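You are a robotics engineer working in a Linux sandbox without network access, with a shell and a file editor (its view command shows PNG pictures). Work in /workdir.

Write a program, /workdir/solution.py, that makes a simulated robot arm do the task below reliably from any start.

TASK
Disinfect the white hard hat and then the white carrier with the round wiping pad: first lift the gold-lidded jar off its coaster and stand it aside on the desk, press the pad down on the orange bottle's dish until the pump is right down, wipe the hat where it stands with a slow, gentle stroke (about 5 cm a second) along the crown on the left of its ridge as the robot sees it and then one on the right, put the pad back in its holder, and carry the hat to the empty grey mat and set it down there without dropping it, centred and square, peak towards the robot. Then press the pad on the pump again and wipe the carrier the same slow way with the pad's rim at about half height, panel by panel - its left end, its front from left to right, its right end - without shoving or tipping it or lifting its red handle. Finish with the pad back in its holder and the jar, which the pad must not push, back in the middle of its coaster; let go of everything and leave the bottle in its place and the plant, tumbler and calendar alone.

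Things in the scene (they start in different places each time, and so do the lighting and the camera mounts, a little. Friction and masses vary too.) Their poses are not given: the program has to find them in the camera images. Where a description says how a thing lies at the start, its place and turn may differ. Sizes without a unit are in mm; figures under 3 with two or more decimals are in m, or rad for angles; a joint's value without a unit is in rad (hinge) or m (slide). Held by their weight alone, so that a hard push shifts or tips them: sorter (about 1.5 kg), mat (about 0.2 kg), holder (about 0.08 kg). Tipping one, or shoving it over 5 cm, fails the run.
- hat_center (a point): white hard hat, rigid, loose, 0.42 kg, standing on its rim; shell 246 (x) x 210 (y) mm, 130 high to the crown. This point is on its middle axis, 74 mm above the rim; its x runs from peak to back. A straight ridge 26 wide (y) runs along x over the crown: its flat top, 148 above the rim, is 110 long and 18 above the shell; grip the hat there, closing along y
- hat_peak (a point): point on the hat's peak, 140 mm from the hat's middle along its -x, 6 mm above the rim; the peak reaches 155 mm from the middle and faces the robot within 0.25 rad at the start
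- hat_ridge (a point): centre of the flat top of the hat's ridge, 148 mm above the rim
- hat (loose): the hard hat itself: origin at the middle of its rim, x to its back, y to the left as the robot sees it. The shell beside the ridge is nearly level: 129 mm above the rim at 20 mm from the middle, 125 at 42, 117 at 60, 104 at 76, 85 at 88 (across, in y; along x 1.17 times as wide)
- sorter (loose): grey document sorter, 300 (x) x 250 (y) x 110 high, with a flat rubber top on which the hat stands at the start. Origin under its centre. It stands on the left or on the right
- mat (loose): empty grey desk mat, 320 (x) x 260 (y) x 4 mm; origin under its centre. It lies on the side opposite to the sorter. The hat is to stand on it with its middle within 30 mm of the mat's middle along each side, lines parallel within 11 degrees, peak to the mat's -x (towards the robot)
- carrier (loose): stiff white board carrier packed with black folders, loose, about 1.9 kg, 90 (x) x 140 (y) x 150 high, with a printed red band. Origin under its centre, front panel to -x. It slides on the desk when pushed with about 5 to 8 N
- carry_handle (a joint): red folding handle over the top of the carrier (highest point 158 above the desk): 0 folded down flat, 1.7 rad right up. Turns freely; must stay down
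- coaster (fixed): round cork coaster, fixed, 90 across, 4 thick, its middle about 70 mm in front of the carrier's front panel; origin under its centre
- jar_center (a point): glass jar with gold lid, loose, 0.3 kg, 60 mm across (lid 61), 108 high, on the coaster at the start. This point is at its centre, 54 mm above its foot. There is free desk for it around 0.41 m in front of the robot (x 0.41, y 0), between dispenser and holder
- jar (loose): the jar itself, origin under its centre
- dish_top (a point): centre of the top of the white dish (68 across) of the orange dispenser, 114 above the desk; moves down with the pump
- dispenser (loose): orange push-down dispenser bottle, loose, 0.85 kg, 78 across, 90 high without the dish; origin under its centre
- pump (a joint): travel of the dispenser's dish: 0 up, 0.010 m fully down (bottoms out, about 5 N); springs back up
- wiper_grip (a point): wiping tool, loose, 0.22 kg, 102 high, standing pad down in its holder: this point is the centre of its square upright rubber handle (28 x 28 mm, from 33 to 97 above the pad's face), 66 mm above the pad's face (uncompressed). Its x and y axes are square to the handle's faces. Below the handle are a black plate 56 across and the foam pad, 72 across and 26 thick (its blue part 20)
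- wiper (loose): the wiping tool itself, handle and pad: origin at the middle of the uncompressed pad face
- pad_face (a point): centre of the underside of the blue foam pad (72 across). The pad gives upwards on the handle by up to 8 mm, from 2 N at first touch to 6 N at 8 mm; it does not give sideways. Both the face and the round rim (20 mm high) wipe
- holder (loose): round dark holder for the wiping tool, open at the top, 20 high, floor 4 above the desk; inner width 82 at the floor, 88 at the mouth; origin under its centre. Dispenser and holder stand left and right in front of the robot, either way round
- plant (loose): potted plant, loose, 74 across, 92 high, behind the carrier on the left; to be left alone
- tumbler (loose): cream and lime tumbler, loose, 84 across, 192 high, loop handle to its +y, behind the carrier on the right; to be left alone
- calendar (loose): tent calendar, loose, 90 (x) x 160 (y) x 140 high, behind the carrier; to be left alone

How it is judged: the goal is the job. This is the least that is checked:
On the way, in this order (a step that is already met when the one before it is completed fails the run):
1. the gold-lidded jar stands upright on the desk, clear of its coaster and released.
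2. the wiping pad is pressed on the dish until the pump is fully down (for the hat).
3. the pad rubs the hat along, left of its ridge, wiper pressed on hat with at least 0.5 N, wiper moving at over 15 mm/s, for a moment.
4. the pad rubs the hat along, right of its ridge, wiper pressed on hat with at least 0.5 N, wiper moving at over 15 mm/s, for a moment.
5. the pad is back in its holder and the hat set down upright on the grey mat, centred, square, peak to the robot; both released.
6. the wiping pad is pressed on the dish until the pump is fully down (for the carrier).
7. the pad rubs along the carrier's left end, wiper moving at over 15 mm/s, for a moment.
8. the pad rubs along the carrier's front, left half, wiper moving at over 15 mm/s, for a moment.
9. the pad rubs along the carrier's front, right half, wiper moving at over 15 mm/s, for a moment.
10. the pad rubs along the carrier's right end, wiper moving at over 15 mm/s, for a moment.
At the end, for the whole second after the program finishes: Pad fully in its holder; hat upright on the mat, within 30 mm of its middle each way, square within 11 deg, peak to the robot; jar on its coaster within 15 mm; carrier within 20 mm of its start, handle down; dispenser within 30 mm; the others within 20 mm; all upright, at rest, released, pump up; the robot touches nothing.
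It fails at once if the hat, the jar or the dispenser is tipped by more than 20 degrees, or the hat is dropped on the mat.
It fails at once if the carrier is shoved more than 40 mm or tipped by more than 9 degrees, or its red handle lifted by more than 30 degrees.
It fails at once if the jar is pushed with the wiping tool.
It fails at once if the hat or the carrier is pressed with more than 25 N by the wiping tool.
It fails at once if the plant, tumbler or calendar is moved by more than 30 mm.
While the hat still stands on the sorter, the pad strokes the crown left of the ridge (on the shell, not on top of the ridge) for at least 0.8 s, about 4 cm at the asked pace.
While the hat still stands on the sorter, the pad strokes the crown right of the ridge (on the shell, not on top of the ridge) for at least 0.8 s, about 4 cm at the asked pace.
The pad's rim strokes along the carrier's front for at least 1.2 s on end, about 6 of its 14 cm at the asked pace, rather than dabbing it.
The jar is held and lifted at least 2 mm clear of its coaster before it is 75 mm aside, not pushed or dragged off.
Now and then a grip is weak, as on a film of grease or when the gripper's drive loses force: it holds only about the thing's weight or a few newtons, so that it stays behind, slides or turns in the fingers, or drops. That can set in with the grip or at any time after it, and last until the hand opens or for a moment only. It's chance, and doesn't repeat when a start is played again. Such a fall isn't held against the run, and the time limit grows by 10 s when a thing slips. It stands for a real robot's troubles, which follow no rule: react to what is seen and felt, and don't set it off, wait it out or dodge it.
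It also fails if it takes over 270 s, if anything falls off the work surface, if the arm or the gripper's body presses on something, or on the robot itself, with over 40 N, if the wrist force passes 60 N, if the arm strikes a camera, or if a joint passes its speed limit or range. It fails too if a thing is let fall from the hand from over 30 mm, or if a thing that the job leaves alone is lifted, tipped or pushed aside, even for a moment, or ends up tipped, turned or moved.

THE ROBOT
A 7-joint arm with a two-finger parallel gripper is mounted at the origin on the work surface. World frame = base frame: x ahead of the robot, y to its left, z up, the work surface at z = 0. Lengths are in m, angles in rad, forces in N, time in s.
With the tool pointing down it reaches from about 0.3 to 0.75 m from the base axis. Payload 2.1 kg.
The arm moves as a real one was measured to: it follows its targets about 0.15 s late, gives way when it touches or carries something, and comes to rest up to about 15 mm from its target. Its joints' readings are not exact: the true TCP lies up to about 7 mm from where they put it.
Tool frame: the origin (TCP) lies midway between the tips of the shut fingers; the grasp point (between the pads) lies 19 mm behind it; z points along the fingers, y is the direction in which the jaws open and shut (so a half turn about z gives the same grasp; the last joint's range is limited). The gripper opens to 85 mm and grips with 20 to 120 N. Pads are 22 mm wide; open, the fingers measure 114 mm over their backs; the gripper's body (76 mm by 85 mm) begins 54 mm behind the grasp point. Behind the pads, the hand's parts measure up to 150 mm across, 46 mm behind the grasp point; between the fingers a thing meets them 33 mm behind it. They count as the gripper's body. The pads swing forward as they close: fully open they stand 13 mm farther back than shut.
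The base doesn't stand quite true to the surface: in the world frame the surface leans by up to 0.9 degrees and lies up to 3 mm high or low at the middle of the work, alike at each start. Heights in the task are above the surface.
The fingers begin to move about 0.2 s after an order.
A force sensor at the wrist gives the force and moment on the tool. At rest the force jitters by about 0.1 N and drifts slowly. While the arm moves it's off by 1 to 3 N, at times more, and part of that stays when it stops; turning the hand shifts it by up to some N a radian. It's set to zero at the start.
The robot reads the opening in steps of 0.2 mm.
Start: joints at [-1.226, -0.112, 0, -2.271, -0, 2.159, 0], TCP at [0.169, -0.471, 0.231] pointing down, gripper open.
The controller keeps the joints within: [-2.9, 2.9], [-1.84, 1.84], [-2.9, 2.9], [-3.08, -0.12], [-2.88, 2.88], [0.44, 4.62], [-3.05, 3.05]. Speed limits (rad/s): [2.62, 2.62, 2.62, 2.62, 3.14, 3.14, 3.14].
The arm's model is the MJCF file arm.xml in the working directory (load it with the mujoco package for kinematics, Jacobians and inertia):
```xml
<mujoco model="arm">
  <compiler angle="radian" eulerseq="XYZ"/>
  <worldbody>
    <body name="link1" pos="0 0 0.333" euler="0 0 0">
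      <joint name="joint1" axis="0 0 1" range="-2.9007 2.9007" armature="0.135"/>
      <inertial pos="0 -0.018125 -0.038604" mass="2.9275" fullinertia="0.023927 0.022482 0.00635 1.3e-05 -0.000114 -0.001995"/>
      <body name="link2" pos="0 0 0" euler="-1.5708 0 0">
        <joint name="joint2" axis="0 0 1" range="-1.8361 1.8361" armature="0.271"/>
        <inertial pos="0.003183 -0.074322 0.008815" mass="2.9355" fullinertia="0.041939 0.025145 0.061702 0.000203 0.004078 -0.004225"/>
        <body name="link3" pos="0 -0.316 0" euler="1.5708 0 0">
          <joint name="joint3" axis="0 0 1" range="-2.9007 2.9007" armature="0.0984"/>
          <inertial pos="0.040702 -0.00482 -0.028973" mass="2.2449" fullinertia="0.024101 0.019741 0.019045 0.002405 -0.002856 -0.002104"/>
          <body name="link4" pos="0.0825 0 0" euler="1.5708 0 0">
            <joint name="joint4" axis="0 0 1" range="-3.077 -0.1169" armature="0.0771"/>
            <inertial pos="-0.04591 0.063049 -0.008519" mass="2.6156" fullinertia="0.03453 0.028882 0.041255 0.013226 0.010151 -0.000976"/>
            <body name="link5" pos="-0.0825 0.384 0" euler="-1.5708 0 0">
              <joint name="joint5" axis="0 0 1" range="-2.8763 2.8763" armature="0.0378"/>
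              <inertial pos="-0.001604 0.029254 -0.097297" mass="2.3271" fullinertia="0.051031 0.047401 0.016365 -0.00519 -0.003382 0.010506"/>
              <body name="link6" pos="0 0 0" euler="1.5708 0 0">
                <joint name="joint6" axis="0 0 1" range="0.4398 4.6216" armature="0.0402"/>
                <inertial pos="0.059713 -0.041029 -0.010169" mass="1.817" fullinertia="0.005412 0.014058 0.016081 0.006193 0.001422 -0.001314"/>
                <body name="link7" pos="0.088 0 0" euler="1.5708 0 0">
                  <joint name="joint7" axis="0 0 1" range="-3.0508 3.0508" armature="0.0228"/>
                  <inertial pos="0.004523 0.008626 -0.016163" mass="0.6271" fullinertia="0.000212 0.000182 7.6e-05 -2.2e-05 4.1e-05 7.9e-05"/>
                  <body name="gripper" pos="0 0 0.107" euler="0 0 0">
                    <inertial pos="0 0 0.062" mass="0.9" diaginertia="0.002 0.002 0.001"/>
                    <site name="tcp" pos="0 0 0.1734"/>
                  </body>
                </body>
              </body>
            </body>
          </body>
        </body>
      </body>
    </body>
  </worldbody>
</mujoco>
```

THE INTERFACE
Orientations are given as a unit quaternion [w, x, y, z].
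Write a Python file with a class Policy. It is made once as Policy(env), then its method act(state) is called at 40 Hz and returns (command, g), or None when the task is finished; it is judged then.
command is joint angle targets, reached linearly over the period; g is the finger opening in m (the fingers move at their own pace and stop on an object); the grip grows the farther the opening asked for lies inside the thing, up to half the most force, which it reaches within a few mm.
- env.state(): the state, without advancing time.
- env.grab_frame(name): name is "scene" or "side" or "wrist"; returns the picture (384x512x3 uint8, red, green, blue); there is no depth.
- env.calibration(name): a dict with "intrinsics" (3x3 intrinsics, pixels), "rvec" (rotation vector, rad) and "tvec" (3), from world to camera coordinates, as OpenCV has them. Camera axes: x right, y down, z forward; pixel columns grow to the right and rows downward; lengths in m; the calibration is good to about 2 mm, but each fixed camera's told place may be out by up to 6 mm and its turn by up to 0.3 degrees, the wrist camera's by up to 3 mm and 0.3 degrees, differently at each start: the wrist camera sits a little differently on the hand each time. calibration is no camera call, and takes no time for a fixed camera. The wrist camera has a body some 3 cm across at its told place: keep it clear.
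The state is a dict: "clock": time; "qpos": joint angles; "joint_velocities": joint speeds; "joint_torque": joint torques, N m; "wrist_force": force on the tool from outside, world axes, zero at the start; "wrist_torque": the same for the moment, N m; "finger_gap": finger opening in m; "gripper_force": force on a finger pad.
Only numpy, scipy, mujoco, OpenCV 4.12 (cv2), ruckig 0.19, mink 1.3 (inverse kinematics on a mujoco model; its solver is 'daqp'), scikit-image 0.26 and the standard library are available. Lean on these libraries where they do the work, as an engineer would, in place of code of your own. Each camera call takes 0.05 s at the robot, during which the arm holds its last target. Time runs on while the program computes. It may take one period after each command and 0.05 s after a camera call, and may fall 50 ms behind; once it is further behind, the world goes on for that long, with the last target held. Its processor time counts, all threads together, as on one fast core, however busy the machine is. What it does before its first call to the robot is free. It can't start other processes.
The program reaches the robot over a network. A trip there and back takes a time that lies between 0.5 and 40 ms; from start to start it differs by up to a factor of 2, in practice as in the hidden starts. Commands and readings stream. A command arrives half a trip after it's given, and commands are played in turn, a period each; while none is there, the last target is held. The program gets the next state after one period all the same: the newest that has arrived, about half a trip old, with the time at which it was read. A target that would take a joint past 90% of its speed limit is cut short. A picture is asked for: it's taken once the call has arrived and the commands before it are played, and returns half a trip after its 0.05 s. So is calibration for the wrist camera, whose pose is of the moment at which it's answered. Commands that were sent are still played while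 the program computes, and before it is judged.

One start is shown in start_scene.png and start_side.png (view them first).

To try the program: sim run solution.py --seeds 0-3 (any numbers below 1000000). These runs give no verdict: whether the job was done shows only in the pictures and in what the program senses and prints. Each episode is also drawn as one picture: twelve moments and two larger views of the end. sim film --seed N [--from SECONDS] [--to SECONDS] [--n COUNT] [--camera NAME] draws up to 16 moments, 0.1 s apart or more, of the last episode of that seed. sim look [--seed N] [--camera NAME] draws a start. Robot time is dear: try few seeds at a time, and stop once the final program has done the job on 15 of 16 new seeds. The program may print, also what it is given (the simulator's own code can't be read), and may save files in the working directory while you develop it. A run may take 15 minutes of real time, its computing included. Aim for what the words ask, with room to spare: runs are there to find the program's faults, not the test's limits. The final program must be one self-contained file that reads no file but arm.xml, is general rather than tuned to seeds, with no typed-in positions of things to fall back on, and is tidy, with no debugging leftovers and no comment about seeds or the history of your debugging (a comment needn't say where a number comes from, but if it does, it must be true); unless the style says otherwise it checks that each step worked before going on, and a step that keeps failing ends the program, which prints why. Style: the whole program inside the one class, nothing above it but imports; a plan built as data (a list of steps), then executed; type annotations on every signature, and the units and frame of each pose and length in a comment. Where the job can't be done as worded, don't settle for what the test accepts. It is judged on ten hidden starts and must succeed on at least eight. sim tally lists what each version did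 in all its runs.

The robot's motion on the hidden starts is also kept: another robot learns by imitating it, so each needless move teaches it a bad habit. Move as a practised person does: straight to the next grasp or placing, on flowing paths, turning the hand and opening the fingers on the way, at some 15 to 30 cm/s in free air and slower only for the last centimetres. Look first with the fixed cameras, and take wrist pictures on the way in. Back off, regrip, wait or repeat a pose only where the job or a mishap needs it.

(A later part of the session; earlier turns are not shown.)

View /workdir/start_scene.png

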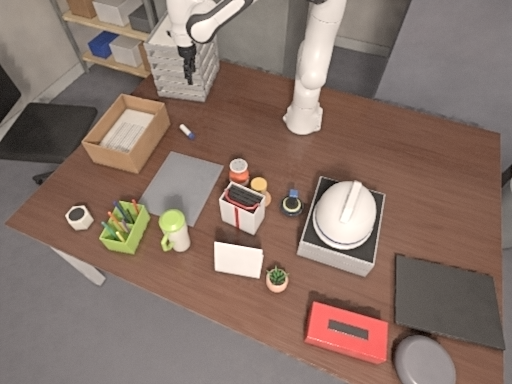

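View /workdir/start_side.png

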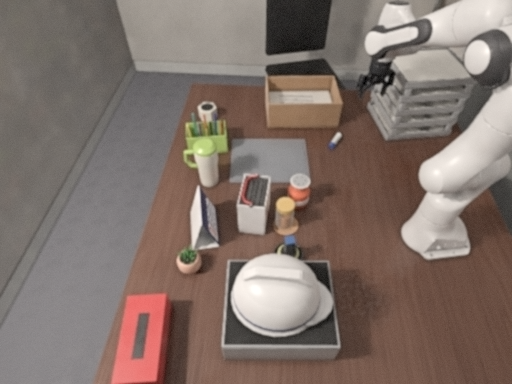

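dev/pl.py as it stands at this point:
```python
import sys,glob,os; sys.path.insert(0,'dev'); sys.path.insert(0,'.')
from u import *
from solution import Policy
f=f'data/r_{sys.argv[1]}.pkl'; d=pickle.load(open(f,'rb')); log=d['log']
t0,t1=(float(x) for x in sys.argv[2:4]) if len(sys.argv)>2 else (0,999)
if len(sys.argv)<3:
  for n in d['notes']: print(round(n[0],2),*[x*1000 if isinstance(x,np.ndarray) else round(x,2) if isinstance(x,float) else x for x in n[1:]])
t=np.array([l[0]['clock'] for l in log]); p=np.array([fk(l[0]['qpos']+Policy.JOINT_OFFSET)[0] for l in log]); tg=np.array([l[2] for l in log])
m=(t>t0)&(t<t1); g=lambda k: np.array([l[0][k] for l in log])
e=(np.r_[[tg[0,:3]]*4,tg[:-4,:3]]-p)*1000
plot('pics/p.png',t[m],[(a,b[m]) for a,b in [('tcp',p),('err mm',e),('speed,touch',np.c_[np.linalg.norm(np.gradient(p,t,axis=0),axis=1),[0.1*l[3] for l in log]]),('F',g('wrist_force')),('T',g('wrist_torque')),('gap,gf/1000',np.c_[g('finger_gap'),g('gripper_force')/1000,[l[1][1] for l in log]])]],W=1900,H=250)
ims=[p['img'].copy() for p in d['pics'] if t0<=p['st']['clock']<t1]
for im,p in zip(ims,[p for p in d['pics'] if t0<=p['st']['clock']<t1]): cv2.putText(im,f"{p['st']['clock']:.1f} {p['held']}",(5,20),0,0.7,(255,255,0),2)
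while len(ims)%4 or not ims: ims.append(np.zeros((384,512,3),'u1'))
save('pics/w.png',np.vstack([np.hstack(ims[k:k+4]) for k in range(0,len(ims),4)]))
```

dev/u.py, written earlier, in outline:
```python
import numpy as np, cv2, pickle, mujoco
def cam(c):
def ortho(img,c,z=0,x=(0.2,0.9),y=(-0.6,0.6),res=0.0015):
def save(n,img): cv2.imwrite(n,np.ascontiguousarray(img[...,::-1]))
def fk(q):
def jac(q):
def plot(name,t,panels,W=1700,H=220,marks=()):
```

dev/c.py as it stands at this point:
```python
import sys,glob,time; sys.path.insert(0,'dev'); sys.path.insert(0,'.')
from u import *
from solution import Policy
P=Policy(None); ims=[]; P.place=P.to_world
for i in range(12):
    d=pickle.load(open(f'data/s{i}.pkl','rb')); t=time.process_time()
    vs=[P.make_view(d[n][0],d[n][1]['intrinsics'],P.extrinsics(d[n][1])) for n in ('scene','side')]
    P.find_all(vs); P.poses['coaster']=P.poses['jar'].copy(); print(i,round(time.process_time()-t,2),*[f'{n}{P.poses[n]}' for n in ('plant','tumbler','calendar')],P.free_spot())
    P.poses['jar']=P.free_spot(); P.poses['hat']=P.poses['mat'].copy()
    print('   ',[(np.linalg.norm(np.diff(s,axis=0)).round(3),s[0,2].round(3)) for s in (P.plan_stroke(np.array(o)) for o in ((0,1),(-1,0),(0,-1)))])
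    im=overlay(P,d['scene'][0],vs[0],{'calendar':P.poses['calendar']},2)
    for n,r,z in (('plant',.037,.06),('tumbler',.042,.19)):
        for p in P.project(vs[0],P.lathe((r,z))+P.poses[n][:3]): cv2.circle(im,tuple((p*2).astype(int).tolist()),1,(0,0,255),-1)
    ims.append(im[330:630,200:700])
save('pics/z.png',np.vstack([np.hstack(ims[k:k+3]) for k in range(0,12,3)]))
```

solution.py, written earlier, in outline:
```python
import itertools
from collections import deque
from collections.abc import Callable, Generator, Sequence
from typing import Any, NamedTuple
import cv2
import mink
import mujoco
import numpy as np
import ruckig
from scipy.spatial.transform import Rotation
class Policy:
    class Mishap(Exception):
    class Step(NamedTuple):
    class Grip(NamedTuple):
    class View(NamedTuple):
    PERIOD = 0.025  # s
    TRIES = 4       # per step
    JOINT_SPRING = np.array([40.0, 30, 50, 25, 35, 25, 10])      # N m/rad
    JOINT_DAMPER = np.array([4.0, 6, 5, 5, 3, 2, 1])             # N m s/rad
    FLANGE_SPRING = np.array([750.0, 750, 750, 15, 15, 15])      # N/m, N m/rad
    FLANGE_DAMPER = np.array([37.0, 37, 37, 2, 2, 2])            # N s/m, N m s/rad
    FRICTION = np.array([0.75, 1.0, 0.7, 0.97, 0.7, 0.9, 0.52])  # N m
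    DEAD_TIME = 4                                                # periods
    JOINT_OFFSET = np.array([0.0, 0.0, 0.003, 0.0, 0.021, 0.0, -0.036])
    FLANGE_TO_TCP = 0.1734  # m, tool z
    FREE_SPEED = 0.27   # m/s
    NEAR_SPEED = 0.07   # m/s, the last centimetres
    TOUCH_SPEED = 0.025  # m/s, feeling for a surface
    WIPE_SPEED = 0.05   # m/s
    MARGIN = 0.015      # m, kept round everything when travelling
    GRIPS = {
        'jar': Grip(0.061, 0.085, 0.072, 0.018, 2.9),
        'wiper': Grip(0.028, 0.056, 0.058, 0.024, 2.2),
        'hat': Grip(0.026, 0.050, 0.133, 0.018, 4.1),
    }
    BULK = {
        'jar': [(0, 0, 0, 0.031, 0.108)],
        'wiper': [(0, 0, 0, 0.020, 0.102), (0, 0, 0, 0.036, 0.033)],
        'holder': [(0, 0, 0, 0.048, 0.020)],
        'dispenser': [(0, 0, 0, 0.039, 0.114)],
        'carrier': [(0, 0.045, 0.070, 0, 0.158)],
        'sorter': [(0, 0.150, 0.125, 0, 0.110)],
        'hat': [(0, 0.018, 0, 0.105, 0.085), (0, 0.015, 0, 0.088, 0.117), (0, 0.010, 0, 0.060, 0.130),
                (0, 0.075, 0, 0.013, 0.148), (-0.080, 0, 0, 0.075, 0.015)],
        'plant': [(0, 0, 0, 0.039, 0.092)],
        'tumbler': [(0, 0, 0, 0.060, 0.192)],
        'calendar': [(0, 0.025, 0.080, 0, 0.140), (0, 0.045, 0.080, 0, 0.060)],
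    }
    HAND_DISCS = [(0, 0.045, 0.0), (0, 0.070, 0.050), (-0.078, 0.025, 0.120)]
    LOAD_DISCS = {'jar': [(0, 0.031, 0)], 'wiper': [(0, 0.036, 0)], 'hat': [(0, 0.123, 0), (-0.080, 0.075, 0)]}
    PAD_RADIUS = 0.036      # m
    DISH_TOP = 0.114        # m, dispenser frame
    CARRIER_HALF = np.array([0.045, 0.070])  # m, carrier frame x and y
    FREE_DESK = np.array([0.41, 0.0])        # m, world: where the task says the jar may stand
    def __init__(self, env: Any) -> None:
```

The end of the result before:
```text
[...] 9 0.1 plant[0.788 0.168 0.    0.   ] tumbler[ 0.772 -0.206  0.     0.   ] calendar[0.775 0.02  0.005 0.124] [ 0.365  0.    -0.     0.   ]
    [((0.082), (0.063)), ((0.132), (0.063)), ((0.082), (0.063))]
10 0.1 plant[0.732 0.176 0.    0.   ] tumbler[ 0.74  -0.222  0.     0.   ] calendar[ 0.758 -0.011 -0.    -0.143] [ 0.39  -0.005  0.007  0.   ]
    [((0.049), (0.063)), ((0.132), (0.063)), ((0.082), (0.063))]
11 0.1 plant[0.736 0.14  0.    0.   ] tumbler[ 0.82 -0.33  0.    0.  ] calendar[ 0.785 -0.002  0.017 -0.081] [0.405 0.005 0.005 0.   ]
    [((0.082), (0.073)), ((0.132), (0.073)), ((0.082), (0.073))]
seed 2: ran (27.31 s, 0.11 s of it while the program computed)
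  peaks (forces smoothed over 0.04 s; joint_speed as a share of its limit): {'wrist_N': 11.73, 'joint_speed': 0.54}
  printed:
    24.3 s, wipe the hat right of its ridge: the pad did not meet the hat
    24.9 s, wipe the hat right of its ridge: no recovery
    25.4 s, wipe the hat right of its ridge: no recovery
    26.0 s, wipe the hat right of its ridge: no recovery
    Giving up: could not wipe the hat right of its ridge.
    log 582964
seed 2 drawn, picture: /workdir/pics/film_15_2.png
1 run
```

```bash
cd /workdir; python dev/pl.py 582964
```

View /workdir/pics/p.png

View /workdir/pics/w.png

```text
0.0 find everything
0.0 fit jar [ 564.908  -15.695   12.22  -109.089] 0.97
0.0 fit wiper [480.226 152.647   2.235 -87.72 ] 0.77
0.0 fit dispenser [ 488.379 -131.355    5.322 -245.453] 1.0
0.0 fit carrier [673.62   -4.379   6.433  95.41 ] 0.81
0.0 fit hat [538.648 364.712 115.172 -66.266] 0.95
0.0 fit sorter [532.086 362.721   5.191 -82.844] 0.78
0.0 fit mat [ 539.234 -334.84     4.667  -94.907] 0.9
0.0 fit calendar [830.816  -1.761  18.923  76.908] 0.94
2.98 fit dispenser [ 485.931 -142.79     0.345 -192.884] 1.0
2.98 fit carrier [675.116 -14.163   3.282 102.861] 0.89
2.98 fit jar [ 560.924  -26.101   15.459 -194.829] 0.98
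2.98 fit wiper [ 480.304  143.907    1.316 -117.2  ] 0.85
5.59 stand the jar aside
11.16 press the pump for the hat
14.58 wipe the hat left of its ridge
17.38 fit hat [537.086 359.999 116.244 -80.711] 0.76
21.4 wipe the hat right of its ridge
```

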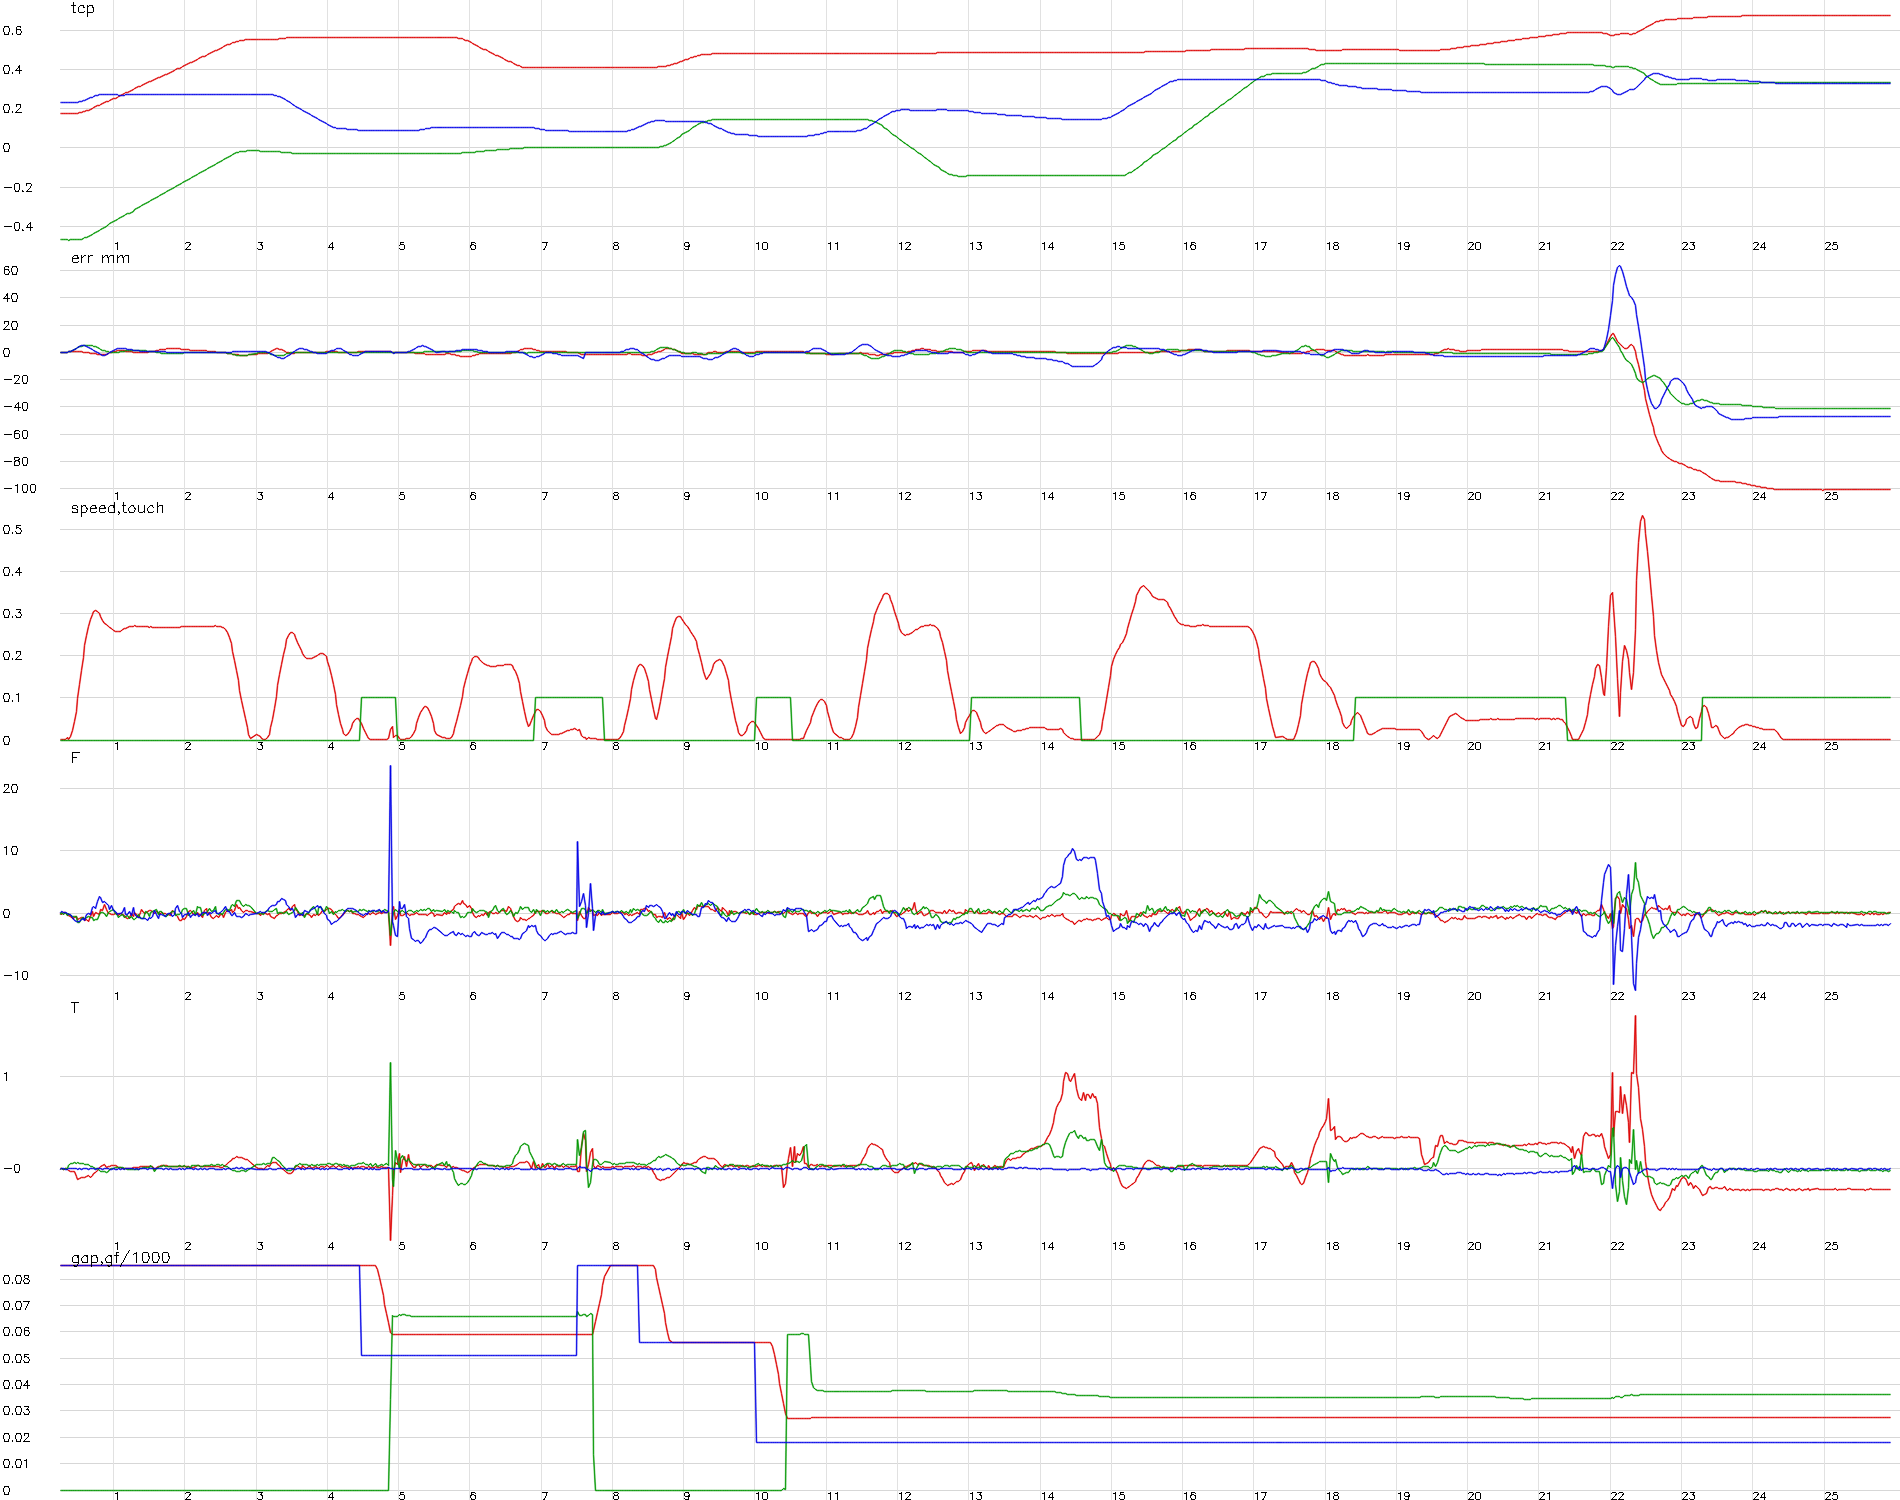

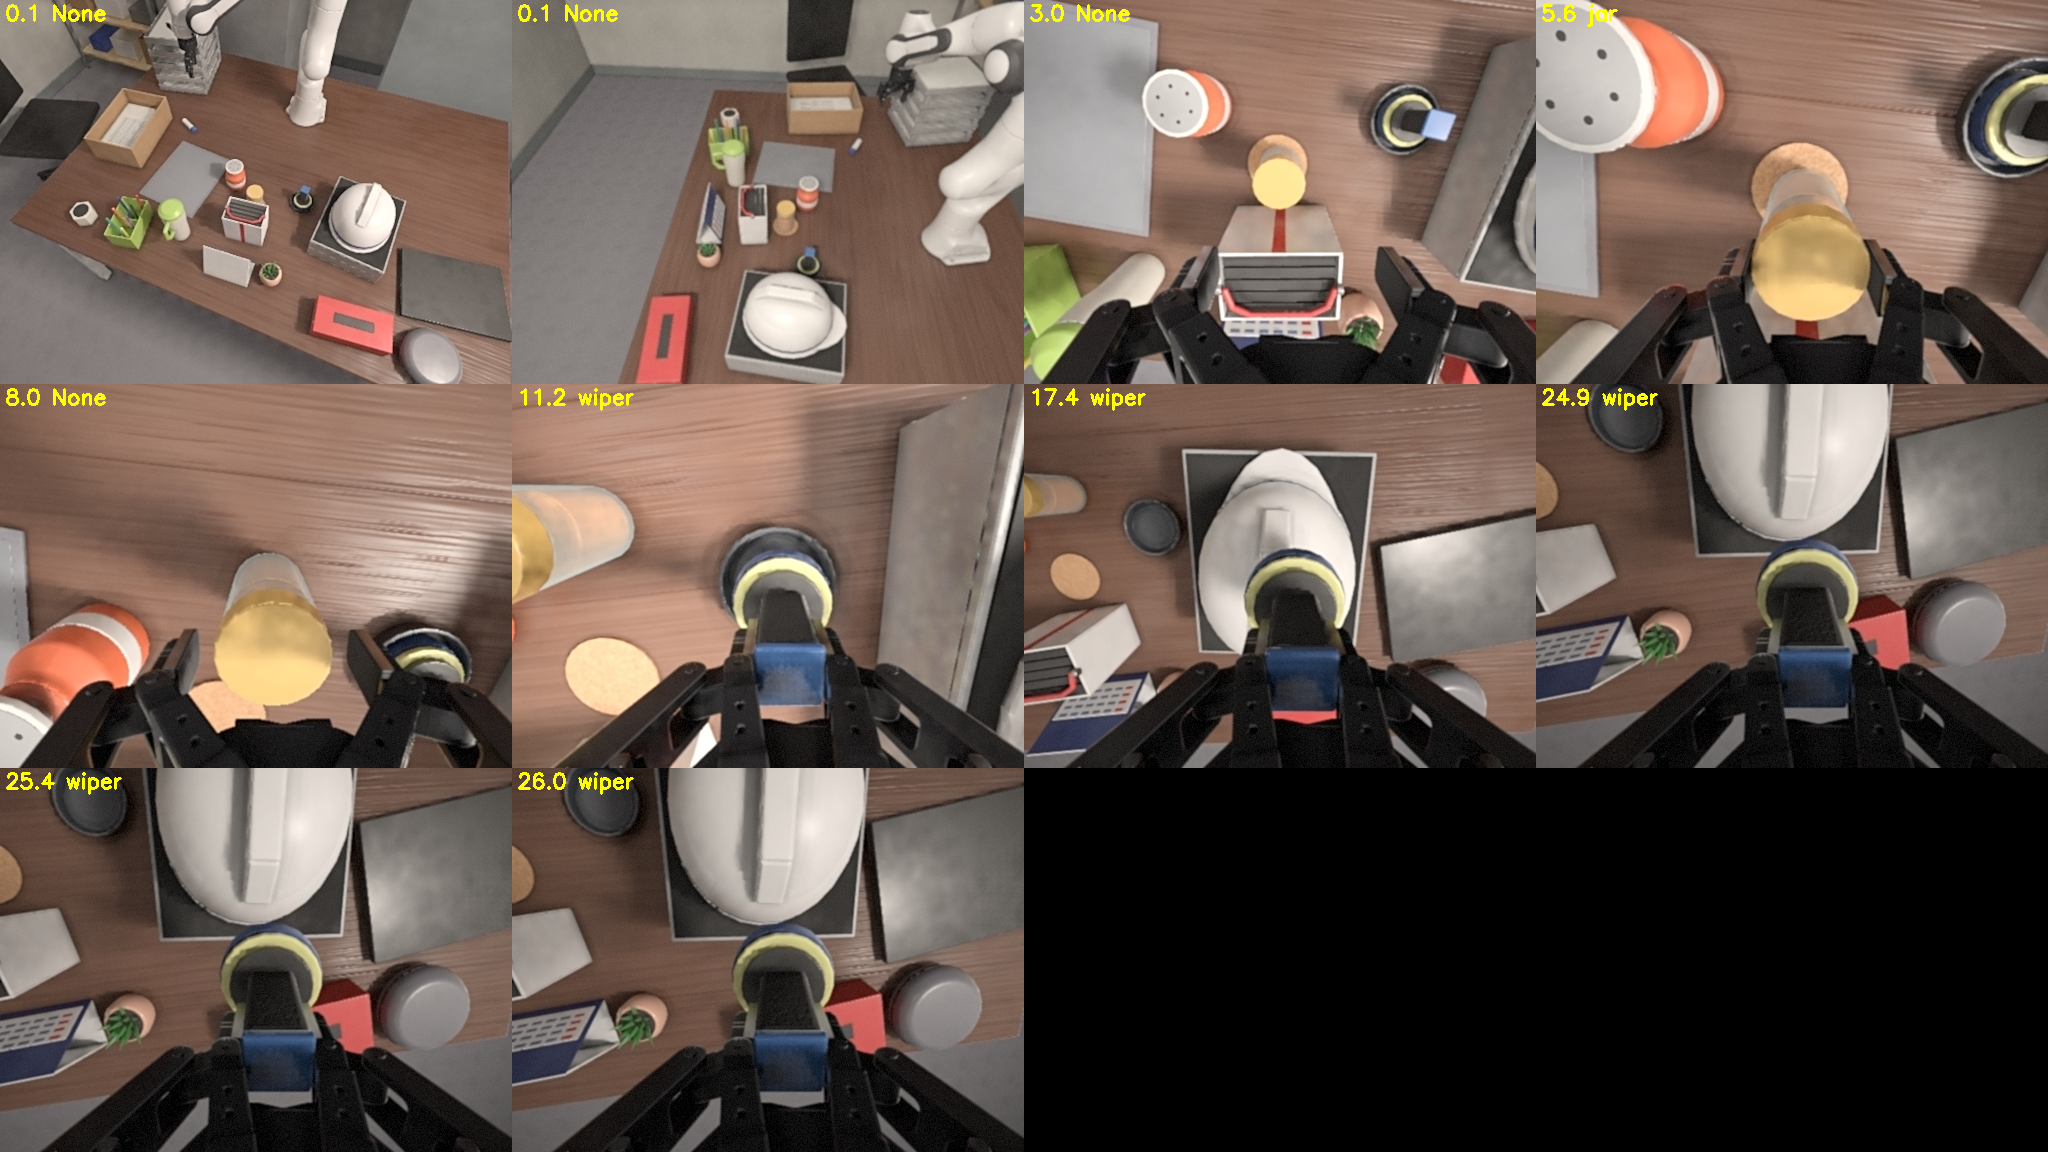

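```bash
cd /workdir; cat >> dev/u.py <<'E'
def loadrun(h):
    from solution import Policy
    d=pickle.load(open(h if h.endswith('pkl') else f'data/r_{h}.pkl','rb'))
    class Env:
        def grab_frame(s,n): return s.p['img']
        def state(s): return s.p['st']
        def calibration(s,n): return s.p['cal']
    e=Env(); P=Policy(e); P.camera=d['camera'].copy(); P.intrinsics=d['K']; P.place=P.to_world
    def view(i):
        e.p=p=d['pics'][i]; P.state=p['before']; P.held=p['held']; P.in_hand=p['in_hand']; P.poses={k:v.copy() for k,v in p['poses'].items()}
        return P.wrist_view() if p['name']=='wrist' else P.fixed_view(p['name'])
    return d,P,view
E
cat > dev/c.py <<'E'
import sys,glob,time; sys.path.insert(0,'dev'); sys.path.insert(0,'.')
from u import *
d,P,view=loadrun('582964'); ims=[]
for i,n,c in ((2,'jar',(255,170,50)),(4,'jar',(275,260,90)),(2,'wiper',(410,120,50)),(5,'wiper',(275,250,100)),(6,'hat',(255,170,120)),(2,'carrier',(255,260,90))):
    v=view(i); g=d['pics'][i+1]['poses'][n].copy()
    if i==5: g[2]+=0.024
    p,q=P.fit(n,[v],g,0.01); print(n,g,p,q)
    img=d['pics'][i]['img'].copy(); img[cv2.morphologyEx(v.blind,cv2.MORPH_GRADIENT,np.ones((2,2)))>0]=(255,0,255)
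    im=overlay(P,img,v,{n:p},6,128); x,y,w=np.array(c)*6; ims.append(cv2.resize(im[y-w:y+w,x-w:x+w],(620,620),interpolation=cv2.INTER_AREA))
save('pics/z.png',np.vstack([np.hstack(ims[k:k+3]) for k in range(0,6,3)]))
E
python dev/c.py
```

View /workdir/pics/z.png

```text
jar [ 0.561 -0.026  0.015 -0.195] [ 0.561 -0.026  0.016 -0.188] 0.9791666666666666
jar [ 0.41   0.     0.011 -0.195] [ 0.415  0.    -0.003 -0.17 ] 1.0
wiper [ 0.48   0.144  0.001 -0.117] [ 0.48   0.144  0.    -0.112] 0.8333333333333334
wiper [ 0.48   0.144  0.025 -0.117] [ 0.484  0.144  0.025 -0.111] 1.0
hat [ 0.537  0.36   0.116 -0.081] [ 0.537  0.36   0.116 -0.083] 0.782608695652174
carrier [ 0.675 -0.014  0.003  0.103] [ 0.675 -0.014  0.003  0.103] 0.8947368421052632
```

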